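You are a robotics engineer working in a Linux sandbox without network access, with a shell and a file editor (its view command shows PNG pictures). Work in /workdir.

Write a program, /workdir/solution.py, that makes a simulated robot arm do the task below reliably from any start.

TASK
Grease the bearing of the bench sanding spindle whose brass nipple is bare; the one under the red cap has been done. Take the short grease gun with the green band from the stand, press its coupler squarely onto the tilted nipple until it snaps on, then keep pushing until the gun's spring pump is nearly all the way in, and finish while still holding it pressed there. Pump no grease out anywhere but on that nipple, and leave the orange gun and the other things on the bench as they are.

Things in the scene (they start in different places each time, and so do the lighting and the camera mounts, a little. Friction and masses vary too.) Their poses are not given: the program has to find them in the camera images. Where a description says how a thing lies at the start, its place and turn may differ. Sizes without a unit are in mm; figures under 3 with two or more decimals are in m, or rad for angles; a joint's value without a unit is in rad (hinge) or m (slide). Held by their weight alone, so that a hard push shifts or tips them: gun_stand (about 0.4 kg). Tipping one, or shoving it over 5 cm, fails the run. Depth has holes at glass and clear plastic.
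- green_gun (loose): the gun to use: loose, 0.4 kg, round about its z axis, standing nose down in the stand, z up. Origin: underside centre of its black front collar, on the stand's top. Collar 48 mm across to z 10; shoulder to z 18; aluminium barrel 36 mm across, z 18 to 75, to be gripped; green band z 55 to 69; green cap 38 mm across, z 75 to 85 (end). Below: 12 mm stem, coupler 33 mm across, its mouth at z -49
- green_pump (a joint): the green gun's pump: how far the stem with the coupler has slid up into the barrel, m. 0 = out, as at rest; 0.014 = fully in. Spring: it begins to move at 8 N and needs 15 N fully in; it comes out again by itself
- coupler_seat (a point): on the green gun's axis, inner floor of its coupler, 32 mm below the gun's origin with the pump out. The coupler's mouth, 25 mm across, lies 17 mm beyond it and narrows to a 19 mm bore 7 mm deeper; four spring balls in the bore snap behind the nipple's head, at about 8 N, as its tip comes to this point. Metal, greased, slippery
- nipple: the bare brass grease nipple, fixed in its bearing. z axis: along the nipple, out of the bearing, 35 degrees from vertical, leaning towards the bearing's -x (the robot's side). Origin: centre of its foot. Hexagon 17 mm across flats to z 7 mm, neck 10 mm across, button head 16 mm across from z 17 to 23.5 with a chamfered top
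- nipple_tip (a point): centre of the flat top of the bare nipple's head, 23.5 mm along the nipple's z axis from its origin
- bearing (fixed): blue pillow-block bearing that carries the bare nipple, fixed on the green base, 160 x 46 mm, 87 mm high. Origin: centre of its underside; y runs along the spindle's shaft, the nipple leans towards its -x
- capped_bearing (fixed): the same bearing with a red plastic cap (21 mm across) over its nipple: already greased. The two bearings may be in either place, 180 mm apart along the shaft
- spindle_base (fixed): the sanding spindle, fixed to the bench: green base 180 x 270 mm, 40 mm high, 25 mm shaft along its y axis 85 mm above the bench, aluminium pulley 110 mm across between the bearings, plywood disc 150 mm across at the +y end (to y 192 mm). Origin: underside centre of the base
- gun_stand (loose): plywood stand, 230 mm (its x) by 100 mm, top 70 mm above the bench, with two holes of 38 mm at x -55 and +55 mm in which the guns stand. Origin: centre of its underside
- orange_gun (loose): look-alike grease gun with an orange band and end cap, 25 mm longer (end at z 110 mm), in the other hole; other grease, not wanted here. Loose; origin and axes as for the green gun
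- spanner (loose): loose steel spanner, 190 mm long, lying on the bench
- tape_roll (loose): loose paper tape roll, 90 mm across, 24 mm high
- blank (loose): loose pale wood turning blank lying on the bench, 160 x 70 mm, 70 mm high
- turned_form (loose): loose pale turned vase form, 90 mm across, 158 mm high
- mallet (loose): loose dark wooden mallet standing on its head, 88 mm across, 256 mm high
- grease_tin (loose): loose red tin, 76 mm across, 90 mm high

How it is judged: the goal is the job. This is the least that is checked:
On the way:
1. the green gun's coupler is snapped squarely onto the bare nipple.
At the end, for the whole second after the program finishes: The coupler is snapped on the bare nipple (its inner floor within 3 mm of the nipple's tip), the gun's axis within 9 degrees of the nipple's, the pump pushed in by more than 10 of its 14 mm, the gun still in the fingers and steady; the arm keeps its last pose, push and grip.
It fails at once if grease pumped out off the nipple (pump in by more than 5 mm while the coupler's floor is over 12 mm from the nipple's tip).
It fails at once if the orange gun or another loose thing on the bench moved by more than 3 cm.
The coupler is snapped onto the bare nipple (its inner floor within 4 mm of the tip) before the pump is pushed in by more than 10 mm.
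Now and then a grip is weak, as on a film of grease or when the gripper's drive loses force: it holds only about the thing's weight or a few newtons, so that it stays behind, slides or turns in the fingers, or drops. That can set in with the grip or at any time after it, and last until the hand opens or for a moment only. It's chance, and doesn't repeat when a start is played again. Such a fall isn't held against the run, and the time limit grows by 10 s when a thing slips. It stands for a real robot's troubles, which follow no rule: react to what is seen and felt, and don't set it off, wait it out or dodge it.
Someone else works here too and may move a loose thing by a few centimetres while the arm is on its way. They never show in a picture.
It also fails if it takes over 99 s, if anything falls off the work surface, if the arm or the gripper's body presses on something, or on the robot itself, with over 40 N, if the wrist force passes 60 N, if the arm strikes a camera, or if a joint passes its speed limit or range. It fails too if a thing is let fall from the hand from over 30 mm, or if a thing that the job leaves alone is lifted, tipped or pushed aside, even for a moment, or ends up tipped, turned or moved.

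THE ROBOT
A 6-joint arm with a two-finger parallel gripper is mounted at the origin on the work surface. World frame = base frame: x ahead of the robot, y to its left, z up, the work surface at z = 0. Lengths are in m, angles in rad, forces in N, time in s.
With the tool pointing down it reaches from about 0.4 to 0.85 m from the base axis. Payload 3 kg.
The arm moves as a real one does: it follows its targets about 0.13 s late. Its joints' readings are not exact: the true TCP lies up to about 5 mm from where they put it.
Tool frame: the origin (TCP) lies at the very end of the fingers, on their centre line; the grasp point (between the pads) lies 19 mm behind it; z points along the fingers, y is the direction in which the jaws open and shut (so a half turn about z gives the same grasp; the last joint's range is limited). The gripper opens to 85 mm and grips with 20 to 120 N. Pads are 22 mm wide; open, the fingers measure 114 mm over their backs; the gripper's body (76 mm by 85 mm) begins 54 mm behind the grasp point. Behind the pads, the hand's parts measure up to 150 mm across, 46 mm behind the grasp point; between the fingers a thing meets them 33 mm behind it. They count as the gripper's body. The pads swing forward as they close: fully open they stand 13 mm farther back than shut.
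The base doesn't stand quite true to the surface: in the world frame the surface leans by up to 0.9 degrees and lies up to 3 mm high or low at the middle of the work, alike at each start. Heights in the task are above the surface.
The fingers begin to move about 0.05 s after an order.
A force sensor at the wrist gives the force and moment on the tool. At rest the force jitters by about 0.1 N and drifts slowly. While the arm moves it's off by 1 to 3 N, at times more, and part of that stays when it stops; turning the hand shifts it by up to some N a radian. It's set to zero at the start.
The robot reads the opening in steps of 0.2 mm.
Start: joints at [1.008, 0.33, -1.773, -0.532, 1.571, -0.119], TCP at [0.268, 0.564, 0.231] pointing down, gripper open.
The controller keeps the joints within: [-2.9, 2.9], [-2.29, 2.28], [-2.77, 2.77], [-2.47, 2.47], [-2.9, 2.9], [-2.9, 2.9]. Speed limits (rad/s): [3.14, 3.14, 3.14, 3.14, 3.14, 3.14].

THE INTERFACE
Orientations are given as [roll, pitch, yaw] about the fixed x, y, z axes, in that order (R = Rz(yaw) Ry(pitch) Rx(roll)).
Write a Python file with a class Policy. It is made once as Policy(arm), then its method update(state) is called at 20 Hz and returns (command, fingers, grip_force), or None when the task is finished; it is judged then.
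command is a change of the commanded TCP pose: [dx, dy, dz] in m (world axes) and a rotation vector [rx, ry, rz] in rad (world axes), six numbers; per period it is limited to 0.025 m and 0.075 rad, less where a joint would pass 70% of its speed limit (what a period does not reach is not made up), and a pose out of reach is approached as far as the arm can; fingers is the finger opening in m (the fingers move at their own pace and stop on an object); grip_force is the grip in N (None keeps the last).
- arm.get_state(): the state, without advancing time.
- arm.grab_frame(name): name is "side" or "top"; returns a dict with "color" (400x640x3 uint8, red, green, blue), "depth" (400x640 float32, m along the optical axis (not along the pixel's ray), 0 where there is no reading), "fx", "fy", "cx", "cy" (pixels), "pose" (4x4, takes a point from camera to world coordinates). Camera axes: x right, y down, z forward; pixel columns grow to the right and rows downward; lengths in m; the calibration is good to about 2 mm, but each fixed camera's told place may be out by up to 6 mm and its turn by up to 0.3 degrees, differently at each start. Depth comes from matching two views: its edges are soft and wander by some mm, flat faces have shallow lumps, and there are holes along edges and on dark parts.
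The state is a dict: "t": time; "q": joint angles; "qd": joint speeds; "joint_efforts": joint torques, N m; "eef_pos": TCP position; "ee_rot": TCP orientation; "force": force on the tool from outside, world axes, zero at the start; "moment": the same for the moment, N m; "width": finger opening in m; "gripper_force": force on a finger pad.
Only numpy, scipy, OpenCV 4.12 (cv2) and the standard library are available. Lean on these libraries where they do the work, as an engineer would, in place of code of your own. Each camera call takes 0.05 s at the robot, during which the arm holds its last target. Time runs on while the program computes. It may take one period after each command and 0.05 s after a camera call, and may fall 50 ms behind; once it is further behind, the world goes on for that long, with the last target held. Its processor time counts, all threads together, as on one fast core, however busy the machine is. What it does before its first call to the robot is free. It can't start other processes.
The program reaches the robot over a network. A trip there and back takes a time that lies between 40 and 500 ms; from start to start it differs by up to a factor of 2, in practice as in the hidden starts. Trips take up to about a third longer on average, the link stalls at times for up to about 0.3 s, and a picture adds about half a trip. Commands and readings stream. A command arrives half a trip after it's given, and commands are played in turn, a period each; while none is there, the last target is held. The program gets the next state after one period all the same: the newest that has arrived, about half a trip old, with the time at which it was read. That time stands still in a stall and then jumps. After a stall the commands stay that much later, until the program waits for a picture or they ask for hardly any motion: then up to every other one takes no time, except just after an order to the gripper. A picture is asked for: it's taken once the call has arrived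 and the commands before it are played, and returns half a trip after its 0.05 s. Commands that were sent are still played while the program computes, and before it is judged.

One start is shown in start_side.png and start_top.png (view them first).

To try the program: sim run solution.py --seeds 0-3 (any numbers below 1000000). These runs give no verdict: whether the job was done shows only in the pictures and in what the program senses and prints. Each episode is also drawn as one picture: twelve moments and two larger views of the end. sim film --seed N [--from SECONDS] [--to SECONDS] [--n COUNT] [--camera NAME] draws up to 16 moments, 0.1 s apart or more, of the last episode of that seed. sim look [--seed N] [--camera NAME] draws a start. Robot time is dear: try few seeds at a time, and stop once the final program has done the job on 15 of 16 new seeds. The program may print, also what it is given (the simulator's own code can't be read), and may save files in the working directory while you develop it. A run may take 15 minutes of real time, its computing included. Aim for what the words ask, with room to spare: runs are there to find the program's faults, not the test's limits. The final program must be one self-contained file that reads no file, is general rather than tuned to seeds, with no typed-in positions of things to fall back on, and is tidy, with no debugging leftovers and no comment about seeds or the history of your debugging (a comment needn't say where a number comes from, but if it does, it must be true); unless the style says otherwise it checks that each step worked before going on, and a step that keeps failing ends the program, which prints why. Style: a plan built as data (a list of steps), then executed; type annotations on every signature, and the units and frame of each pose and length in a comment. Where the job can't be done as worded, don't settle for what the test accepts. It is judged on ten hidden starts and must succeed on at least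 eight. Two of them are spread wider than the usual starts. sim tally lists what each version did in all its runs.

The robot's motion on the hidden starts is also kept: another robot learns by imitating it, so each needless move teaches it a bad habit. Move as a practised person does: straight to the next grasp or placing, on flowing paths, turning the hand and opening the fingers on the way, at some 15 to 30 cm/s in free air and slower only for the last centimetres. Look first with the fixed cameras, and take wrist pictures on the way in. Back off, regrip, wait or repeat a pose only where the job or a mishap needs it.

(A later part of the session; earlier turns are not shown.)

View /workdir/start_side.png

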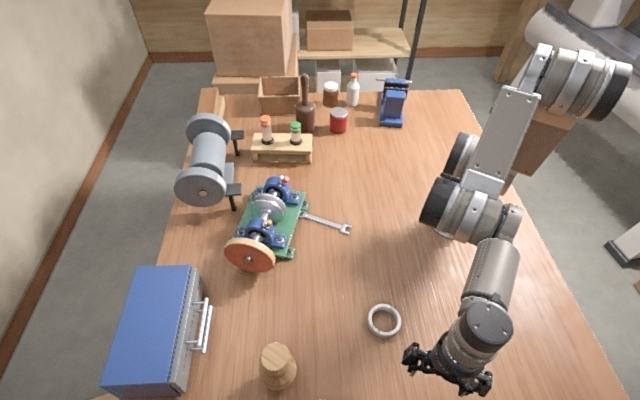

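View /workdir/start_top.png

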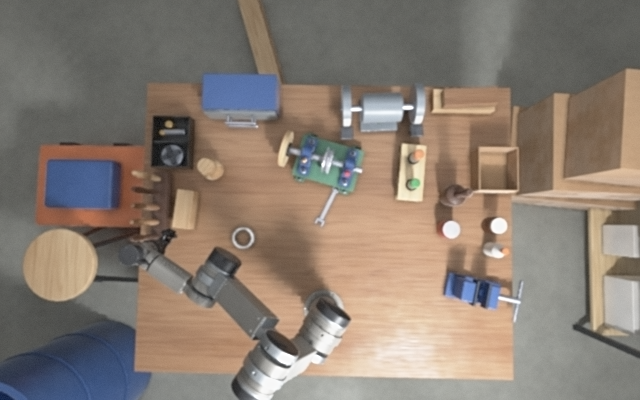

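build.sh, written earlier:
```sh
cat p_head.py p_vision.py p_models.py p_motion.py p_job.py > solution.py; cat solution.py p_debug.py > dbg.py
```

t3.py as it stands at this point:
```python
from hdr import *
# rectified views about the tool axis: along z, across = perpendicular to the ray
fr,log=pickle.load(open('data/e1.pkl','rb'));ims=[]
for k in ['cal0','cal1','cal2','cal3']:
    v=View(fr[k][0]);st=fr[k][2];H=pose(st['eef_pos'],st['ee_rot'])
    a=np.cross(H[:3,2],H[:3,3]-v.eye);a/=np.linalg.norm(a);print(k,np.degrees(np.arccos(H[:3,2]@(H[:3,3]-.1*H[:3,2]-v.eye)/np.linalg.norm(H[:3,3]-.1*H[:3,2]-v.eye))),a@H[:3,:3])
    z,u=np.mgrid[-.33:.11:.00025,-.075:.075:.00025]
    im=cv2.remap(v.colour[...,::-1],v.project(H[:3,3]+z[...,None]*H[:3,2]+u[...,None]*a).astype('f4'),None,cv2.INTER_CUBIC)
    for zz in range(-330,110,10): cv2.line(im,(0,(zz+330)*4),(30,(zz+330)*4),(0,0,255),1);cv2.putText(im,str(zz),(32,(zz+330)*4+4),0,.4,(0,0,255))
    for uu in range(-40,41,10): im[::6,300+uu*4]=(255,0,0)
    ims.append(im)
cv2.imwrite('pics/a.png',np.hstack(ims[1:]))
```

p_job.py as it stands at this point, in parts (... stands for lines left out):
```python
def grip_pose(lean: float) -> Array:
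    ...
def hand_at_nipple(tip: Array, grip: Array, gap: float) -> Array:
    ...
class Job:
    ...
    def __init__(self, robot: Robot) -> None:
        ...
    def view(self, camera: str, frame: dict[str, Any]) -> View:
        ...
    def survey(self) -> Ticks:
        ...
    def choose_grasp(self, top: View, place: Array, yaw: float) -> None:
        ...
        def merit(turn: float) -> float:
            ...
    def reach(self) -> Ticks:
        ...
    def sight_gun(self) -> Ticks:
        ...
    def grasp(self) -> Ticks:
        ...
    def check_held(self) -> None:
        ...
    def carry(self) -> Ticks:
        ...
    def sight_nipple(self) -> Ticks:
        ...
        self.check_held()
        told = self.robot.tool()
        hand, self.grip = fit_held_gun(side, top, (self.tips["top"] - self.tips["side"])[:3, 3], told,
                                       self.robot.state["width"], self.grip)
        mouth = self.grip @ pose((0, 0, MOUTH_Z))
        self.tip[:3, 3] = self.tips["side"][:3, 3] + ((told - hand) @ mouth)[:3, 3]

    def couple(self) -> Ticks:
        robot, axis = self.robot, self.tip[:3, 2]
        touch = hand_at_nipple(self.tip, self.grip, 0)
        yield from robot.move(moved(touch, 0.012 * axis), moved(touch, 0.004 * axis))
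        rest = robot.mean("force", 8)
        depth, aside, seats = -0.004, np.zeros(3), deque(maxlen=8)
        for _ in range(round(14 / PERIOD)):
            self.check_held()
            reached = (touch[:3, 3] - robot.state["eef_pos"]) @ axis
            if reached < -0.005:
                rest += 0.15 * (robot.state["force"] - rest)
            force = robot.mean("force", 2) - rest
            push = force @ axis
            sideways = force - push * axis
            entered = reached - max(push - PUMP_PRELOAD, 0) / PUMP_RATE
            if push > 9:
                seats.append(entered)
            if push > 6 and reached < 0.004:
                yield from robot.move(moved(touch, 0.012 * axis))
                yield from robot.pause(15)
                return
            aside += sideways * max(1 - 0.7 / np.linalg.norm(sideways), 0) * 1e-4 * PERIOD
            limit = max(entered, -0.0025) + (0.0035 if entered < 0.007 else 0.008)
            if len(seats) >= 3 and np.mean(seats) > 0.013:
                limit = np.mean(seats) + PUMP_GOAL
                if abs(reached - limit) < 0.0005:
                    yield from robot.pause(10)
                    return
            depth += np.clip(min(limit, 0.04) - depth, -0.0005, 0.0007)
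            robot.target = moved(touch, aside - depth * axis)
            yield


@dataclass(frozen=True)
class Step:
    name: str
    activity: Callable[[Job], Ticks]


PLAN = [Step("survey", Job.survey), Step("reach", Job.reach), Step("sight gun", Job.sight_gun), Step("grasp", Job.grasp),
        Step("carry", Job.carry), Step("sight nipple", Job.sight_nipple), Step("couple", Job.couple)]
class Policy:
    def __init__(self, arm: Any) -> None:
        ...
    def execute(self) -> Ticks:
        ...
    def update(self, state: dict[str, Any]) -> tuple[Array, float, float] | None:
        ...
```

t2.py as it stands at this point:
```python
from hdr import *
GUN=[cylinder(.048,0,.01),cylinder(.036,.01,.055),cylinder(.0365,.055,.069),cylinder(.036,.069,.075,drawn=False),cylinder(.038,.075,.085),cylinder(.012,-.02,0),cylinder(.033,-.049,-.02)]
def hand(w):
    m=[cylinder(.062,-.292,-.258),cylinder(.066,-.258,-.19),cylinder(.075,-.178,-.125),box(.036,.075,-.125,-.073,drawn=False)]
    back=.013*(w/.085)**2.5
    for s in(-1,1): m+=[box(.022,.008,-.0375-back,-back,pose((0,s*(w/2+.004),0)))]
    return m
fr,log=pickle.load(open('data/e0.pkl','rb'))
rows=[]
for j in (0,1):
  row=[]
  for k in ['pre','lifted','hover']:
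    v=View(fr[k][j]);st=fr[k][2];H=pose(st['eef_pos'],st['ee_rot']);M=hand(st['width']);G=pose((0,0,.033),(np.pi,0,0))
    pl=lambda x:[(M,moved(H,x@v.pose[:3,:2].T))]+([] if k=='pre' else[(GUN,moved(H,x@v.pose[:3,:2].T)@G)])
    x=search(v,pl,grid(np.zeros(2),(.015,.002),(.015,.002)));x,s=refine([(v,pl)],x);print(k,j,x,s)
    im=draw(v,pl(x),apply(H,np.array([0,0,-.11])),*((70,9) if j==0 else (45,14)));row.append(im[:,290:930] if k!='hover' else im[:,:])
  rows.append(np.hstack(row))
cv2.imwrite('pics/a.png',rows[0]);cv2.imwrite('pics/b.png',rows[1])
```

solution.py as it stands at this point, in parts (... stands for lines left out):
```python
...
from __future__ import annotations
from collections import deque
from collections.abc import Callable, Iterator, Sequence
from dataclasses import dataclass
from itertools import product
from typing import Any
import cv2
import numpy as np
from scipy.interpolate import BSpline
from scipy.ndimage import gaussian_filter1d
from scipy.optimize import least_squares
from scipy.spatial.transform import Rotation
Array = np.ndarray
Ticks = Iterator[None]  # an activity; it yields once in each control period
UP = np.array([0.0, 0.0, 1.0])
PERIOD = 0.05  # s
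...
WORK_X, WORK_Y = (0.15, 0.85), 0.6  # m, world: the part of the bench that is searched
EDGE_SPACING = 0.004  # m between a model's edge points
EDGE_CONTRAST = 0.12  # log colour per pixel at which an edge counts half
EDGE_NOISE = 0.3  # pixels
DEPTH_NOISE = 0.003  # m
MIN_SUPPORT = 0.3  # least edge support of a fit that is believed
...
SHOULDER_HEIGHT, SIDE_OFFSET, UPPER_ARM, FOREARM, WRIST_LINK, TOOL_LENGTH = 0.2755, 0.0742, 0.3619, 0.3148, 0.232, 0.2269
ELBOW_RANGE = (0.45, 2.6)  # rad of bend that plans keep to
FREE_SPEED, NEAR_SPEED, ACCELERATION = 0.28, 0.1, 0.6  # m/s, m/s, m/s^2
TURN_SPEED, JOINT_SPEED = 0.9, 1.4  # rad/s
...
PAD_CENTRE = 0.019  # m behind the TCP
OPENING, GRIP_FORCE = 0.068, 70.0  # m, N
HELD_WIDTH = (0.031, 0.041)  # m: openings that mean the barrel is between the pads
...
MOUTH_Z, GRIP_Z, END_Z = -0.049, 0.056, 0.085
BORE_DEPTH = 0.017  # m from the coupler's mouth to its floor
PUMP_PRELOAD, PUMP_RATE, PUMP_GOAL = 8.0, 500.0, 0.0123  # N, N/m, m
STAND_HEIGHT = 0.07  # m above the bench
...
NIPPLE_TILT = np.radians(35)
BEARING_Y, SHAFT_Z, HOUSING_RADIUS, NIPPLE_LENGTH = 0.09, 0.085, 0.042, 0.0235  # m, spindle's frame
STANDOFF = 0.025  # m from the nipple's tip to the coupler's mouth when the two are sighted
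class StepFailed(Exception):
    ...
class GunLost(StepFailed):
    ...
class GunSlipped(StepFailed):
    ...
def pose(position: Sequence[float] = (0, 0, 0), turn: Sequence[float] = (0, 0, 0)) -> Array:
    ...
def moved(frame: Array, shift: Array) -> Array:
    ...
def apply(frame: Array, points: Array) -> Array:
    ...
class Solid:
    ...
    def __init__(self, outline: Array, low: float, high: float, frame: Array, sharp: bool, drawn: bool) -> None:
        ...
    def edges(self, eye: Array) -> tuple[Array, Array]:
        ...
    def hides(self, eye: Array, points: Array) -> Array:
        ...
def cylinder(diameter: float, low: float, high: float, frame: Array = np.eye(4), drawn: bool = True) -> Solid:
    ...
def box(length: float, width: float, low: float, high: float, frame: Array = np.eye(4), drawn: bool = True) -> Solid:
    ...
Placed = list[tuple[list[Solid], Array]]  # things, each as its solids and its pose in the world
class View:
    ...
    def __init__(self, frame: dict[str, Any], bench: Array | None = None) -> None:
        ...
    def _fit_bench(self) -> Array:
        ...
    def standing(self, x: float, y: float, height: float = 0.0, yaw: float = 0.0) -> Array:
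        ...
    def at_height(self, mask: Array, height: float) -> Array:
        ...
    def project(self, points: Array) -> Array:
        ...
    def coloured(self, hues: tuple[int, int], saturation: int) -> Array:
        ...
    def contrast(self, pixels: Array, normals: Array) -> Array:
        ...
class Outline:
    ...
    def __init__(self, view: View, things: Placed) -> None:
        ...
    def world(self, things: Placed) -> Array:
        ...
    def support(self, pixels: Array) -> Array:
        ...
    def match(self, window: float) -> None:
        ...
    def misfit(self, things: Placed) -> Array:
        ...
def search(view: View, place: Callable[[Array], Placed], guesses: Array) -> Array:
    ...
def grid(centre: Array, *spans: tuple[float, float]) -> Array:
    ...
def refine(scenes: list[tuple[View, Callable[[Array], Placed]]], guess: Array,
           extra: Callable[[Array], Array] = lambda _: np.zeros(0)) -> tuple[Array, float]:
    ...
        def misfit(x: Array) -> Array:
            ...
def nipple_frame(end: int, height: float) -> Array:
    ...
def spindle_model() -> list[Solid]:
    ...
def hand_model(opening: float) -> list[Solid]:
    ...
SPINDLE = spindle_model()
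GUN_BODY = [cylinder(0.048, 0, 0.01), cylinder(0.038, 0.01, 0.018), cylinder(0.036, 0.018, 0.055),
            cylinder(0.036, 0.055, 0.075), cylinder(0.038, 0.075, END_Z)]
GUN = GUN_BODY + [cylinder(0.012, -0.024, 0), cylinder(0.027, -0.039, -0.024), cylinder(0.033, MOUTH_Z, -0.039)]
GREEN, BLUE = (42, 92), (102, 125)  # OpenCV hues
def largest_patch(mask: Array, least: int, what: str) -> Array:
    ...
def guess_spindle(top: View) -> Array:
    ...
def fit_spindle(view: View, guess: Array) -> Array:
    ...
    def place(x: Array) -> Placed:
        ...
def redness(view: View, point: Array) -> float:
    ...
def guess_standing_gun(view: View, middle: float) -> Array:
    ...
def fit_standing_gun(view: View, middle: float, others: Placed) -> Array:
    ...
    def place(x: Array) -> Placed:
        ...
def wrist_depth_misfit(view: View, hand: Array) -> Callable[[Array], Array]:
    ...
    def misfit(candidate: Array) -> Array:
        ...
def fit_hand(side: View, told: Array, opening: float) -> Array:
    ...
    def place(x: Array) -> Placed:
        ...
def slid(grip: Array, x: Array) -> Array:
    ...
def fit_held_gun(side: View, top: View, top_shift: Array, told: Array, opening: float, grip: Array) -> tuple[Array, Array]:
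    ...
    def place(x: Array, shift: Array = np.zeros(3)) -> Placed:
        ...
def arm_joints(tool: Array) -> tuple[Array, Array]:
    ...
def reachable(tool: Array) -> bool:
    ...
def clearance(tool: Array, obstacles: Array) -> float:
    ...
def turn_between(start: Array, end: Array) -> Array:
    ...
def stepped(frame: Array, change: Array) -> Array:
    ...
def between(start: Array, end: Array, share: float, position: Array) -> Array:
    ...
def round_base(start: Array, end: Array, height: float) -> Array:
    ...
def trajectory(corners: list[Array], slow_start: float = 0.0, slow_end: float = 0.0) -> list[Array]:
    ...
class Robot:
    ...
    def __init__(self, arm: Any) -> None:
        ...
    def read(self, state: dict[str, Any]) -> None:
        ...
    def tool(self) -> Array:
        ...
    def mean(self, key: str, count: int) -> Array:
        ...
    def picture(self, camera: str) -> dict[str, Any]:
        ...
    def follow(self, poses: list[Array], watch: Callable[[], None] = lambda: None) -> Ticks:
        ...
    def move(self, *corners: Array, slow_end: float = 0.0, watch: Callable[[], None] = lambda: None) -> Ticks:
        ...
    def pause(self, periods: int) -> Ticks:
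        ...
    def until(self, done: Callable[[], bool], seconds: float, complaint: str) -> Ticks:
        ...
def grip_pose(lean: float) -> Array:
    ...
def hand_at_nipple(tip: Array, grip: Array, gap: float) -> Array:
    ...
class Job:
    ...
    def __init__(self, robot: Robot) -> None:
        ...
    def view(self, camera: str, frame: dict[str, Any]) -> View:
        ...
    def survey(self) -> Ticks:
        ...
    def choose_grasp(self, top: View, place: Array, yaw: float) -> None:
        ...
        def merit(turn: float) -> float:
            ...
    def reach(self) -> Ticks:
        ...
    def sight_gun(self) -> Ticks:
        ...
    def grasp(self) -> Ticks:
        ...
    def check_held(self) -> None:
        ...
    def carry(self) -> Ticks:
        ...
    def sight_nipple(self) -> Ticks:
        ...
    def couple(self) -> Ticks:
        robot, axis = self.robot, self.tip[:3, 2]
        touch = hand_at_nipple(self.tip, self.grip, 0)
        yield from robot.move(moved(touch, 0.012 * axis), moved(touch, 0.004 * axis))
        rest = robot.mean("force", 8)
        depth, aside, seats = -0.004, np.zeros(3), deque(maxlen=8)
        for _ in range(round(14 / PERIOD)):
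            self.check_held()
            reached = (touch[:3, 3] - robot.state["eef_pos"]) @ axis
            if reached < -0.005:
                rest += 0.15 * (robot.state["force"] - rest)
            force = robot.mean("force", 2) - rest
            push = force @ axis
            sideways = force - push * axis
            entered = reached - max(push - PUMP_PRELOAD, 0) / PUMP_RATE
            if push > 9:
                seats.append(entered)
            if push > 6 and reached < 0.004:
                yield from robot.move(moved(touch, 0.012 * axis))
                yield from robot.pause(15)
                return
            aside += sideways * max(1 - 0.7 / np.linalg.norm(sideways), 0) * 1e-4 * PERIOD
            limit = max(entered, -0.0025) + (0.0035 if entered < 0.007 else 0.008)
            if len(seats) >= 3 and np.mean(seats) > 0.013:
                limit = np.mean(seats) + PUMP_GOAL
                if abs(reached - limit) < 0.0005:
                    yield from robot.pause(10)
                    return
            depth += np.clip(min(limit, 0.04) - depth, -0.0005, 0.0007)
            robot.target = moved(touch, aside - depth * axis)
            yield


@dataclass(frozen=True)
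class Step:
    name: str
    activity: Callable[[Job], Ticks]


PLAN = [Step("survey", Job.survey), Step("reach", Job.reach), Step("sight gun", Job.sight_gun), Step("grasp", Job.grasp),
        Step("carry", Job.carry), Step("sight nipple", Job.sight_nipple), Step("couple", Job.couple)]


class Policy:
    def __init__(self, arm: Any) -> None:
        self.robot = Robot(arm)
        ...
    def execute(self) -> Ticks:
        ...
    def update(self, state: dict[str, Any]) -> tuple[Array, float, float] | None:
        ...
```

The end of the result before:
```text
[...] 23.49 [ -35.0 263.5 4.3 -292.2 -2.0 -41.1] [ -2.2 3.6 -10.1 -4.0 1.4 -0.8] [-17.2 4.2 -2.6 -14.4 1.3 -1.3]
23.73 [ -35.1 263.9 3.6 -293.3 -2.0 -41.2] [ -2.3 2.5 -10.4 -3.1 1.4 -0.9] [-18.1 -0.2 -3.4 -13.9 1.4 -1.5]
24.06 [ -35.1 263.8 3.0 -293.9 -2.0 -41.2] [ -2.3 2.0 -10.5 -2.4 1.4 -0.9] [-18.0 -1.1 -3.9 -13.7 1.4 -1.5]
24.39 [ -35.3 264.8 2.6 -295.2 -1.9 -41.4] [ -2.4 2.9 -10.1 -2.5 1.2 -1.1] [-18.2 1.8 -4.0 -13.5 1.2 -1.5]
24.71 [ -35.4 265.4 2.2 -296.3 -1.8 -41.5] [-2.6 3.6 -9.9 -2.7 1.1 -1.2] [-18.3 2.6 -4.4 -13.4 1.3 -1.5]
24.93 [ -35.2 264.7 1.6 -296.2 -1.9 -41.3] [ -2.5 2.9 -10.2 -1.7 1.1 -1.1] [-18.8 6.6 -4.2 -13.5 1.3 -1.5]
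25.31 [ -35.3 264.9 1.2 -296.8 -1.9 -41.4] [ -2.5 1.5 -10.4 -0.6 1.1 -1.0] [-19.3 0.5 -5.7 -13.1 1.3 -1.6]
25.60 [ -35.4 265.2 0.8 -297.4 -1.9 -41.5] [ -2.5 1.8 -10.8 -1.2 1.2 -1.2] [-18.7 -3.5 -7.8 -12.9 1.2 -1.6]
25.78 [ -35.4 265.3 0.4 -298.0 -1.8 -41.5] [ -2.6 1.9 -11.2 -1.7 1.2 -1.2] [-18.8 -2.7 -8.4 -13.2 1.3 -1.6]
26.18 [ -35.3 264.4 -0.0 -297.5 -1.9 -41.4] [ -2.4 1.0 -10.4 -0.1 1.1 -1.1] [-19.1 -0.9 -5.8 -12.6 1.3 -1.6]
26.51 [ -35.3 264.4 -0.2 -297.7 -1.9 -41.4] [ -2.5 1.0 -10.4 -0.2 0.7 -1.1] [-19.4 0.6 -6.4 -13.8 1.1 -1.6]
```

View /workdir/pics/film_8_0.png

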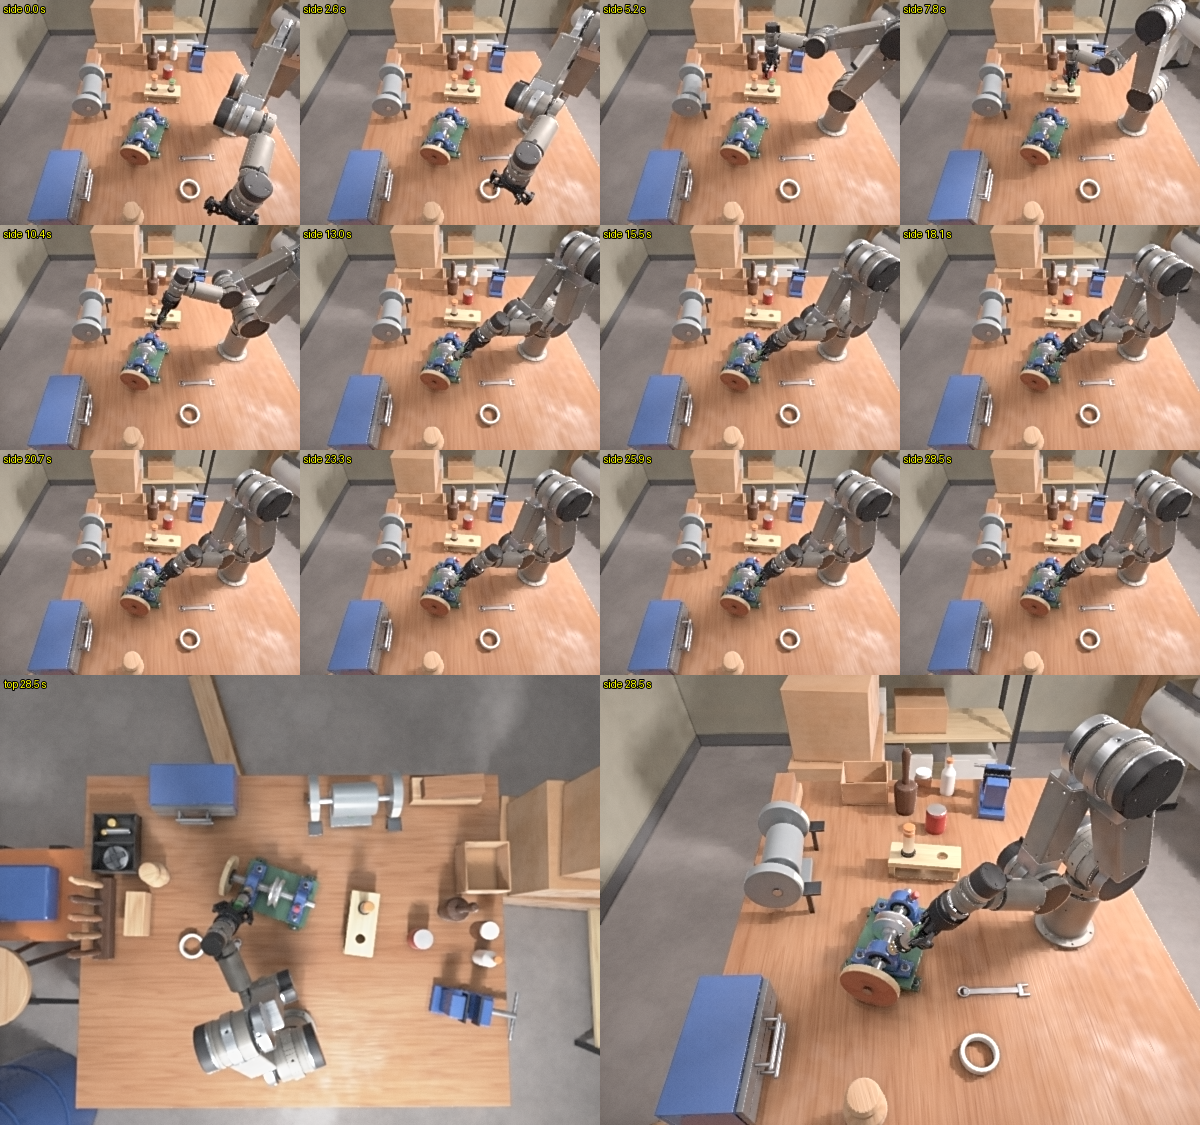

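```bash
cd /workdir; cat > rep.py <<'E'
import sys,pickle,time
from solution import *
np.set_printoptions(precision=1,suppress=True,linewidth=200,floatmode='fixed')
h=open('hdr.py').read();exec(h[h.index('def draw'):])
rows=[]
for r in sys.argv[1:]:
    fr,log,tips,B=pickle.load(open(f'data/r{r}.pkl','rb'))
    k=[f[0] for f in fr].index('sight nipple');T,S=View(fr[k][2],B['top']),View(fr[k+1][2],B['side']);st=fr[k+1][3];J=fr[k+1][4]
    told=pose(st['eef_pos'],st['ee_rot']);sh=(tips['top']-tips['side'])[:3,3];R=J['tip'][:3,:3]
    print(r,'shift',sh*1e3,B['top']*1e3,B['side']*1e3,'moved',(fr[k][3]['eef_pos']-st['eef_pos'])*1e3)
    h0=fit_hand(S,told,st['width']);H,g=fit_held_gun(S,T,sh,told,st['width'],J['grip']);m=np.array([0,0,MOUTH_Z])
    print('hand',(h0-told)[:3,3]@R*1e3,(H-told)[:3,3]@R*1e3,'inhand',(apply(g,m)-apply(J['grip'],m))*1e3,'ray',(S.eye-told[:3,3])@R*10)
    M=hand_model(st['width']);row=[]
    for v,s,c in((S,0,'side'),(T,sh,'top')):
        sp=tips[c]@np.linalg.inv(nipple_frame(1 if np.linalg.norm(apply(tips[c]@np.linalg.inv(nipple_frame(1,.0235)),np.array([0,0,0]))[:2]-guess_spindle(View(fr[0][2]))[:2])<.05 else -1,.0235))
        row.append(draw(View(fr[c=='side'][2]),[(SPINDLE,sp),([cylinder(.016,-.0065,0)],tips[c])],tips[c][:3,3],30,12))
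        row.append(draw(v,[(M,moved(H,s)),(GUN,moved(H,s)@g)],apply(H,np.array([0,0,-.02])),45,8))
    rows.append(np.hstack(row))
cv2.imwrite('pics/a.png',np.vstack(rows))
E
OMP_NUM_THREADS=1 python3 rep.py 1 0
```

View /workdir/pics/a.png

```text
1 shift [ 8.6 -0.9  1.5] [ 9.7 -6.1 -7.0] [ 5.8 -5.4 -6.5] moved [ 0.3 -0.8  0.0]
hand [ 1.1 -0.5 -2.3] [ 2.1 -1.9 -3.0] inhand [-6.1  0.0  0.5] ray [3.3 5.4 6.6]
0 shift [-4.5 14.0  4.1] [ 9.6 -2.4 -6.3] [ 9.2 -9.4 -9.3] moved [ 1.0 -0.5  1.6]
hand [-2.2 -4.4 -2.8] [-0.8 -4.5 -3.0] inhand [ 3.6  0.0 -0.4] ray [5.8 5.9 5.1]
```

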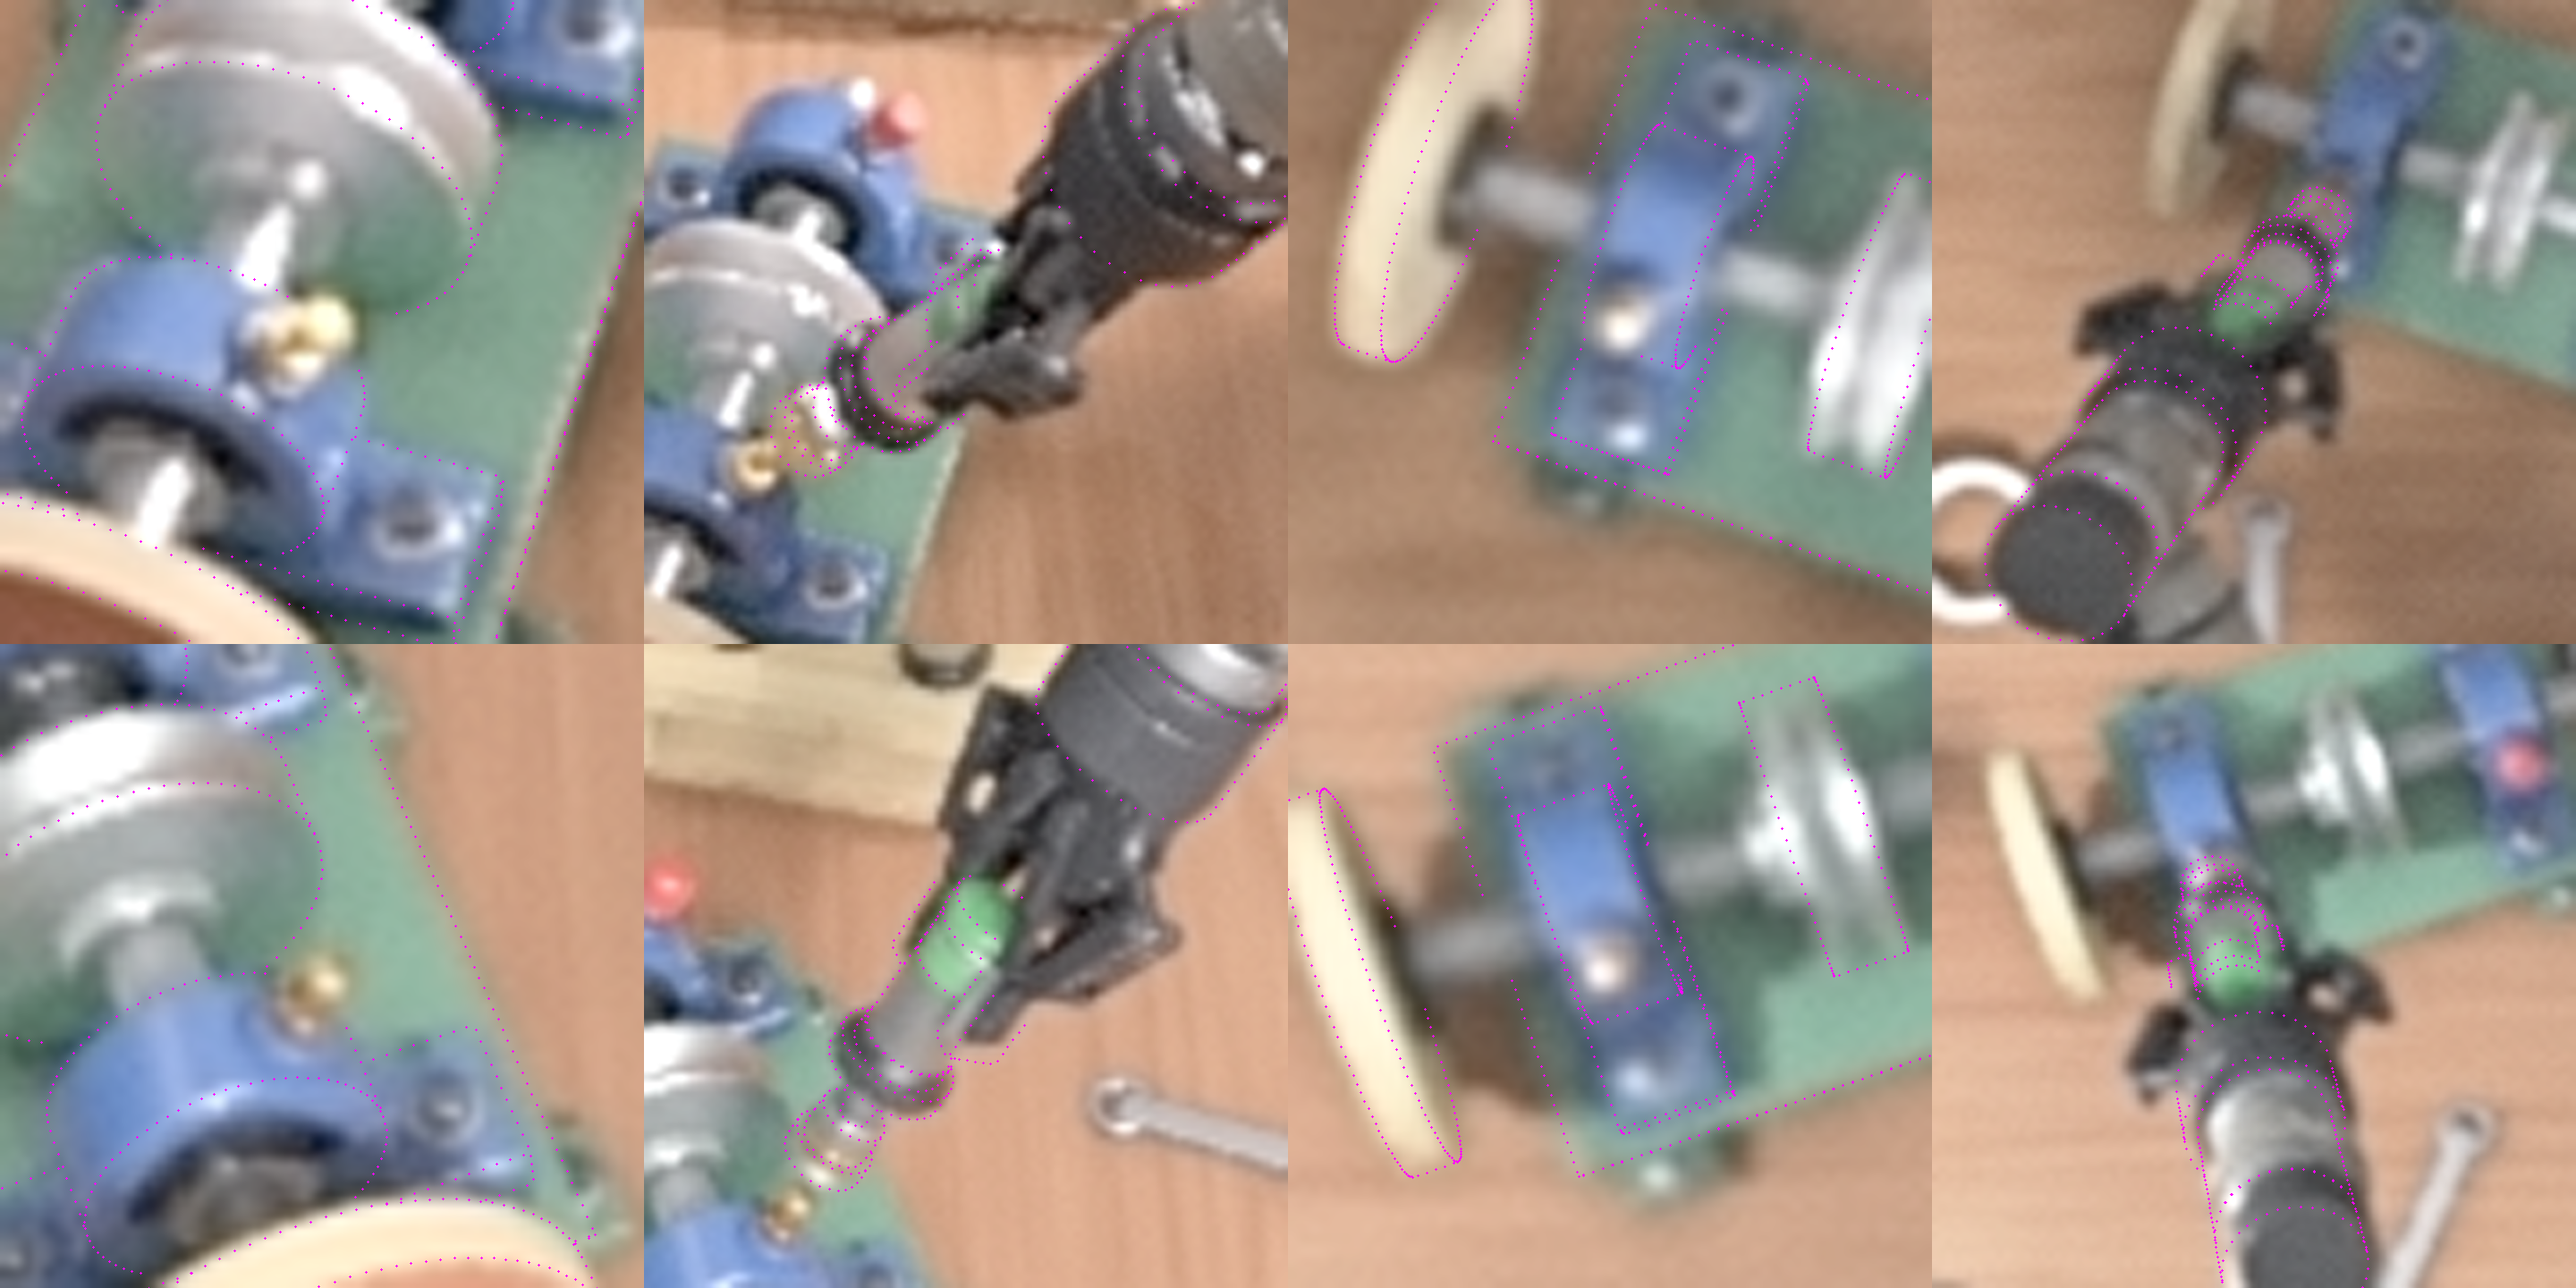

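```bash
cd /workdir; python3 - <<'E'
s=open('p_job.py').read()
a=s.index("    def couple(self)");b=s.index("@dataclass")
s=s[:a]+'''    def couple(self) -> Ticks:
        robot, axis = self.robot, self.tip[:3, 2]
        touch = hand_at_nipple(self.tip, self.grip, 0)
        yield from robot.move(moved(touch, 0.014 * axis), moved(touch, 0.006 * axis))
        rest = robot.mean("force", 8)
        depth, aside, seats, done = -0.006, np.zeros(3), deque(maxlen=8), 0
        for _ in range(round(12 / PERIOD)):
            self.check_held()
            reached = (touch[:3, 3] - robot.state["eef_pos"]) @ axis
            if reached < -0.006:
                rest += 0.15 * (robot.state["force"] - rest)
            force = robot.mean("force", 2) - rest
            push = force @ axis
            sideways = force - push * axis
            entered = reached - max(push - 8.8, 0) / PUMP_RATE
            if 9.5 < push < 14.5 and entered > 0.012 or seats and 9.5 < push < 14.5:
                seats.append(entered)
            if not seats:
                aside += sideways * max(1 - 0.7 / np.linalg.norm(sideways), 0) * 2.5e-4 * PERIOD
            limit = max(entered, -0.005) + (0.0035 if entered < 0.009 else 0.007)
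            if len(seats) >= 3:
                limit = min(np.mean(seats) + 0.016, reached + 0.003)
                done += push > 17
                if done > 3:
                    yield from robot.pause(20)
                    return
            depth += np.clip(min(limit, 0.04) - depth, -0.0005, 0.0007)
            robot.target = moved(touch, aside - depth * axis)
            yield


'''+s[b:]
open('p_job.py','w').write(s)
E
sh build.sh; sim run dbg.py --seeds 1-4 | grep -v drawn
```

```text
seed 1: ran (21.81 s, 0.68 s of it while the program computed)
  peaks (forces smoothed over 0.04 s; joint_speed as a share of its limit): {'wrist_N': 40.45, 'joint_speed': 0.43}
  printed:
    log 2 [('reach', 0.0), ('sight gun', 5.2), ('grasp', 5.3), ('carry', 7.7), ('sight nipple', 10.3), ('couple', 10.5)]
seed 2: ran (23.93 s, 0.57 s of it while the program computed)
  peaks (forces smoothed over 0.04 s; joint_speed as a share of its limit): {'wrist_N': 30.84, 'joint_speed': 0.42}
  printed:
    log 3 [('reach', 0.0), ('sight gun', 5.8), ('grasp', 6.0), ('carry', 8.3), ('sight nipple', 10.9), ('couple', 11.0)]
seed 3: ran (24.82 s, 0.7 s of it while the program computed)
  peaks (forces smoothed over 0.04 s; joint_speed as a share of its limit): {'wrist_N': 37.0, 'joint_speed': 0.34}
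  printed:
    log 4 [('reach', 0.0), ('sight gun', 5.0), ('grasp', 5.3), ('carry', 8.0), ('sight nipple', 10.9), ('couple', 11.0)]
seed 4: ran (27.06 s, 0.51 s of it while the program computed)
  peaks (forces smoothed over 0.04 s; joint_speed as a share of its limit): {'wrist_N': 22.7, 'joint_speed': 0.22}
  printed:
    log 5 [('reach', 0.0), ('sight gun', 5.8), ('grasp', 6.1), ('carry', 8.6), ('sight nipple', 12.0), ('couple', 12.1)]
4 run
```

```bash
cd /workdir; cat > plot.py <<'E'
import sys,pickle
from solution import *
ims=[]
for r in sys.argv[1:]:
    fr,log,tips,_=pickle.load(open(f'data/r{r}.pkl','rb'));L=[l for l in log if l[0] in('couple','pump')]
    n,T,w,st,tip,grip,gun=L[0];R=tip[:3,:3];o=hand_at_nipple(tip,grip,0)[:3,3]
    P=np.array([(l[3]['eef_pos']-o)@R*1e3 for l in L]);F=np.array([l[3]['force'] for l in L])@R
    k=np.argmax(P[:,2]<6);F-=F[max(k-6,0):k].mean(0)
    im=np.full((420,640,3),255,'u1');X=lambda d:100+d*15;Y=lambda f:300-f*14
    for d in range(-5,36,5): cv2.line(im,(X(d),0),(X(d),420),(220,)*3);cv2.putText(im,str(d),(X(d),415),0,.4,0)
    for f in range(-8,22,2): cv2.line(im,(0,Y(f)),(640,Y(f)),(220,)*3 if f else 0);cv2.putText(im,str(f),(0,Y(f)),0,.4,0)
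    for y,c in((F[:,0],(0,0,255)),(F[:,1],(0,160,0)),(F[:,2],(255,0,0)),(P[:,0],(170,170,255)),(P[:,1],(140,230,140))):
        cv2.polylines(im,[np.c_[X(-P[:,2]),Y(y)].astype('i4')],False,c,1,cv2.LINE_AA)
    cv2.putText(im,f"r{r} lean {np.degrees(np.arctan2(-grip[0,2],-grip[2,2])):.0f}",(30,20),0,.6,0);ims.append(im)
while len(ims)%3: ims.append(ims[0]*0)
cv2.imwrite('pics/b.png',np.vstack([np.hstack(ims[i:i+3]) for i in range(0,len(ims),3)]))
E
python3 plot.py 1 2 3 4 5; OMP_NUM_THREADS=1 python3 rep.py 3 4 5
```

View /workdir/pics/b.png

View /workdir/pics/a.png

```text
3 shift [-1.7 -7.8  1.0] [14.9 -6.5 -7.2] [16.0 -6.2 -8.7] moved [1.1 0.4 2.2]
hand [ 5.4  4.3 -6.0] [ 5.4  5.0 -5.8] inhand [-3.2  0.0  4.8] ray [4.0 7.7 6.6]
4 shift [-0.2 -8.4  1.9] [ 10.4 -11.1   1.7] [ 11.9 -13.5  -0.3] moved [0.2 0.6 0.7]
hand [4.7 3.3 1.2] [4.7 3.5 1.1] inhand [-0.2  0.0  3.8] ray [5.3 5.0 5.2]
5 shift [-3.3 -2.1 -1.6] [  9.7  -7.7 -11.0] [ 10.4  -5.2 -10.2] moved [0.6 0.6 1.2]
hand [ 1.2 -2.2 -4.8] [ 1.2 -2.2 -5.0] inhand [-7.0  0.0  0.9] ray [3.3 5.2 7.0]
```

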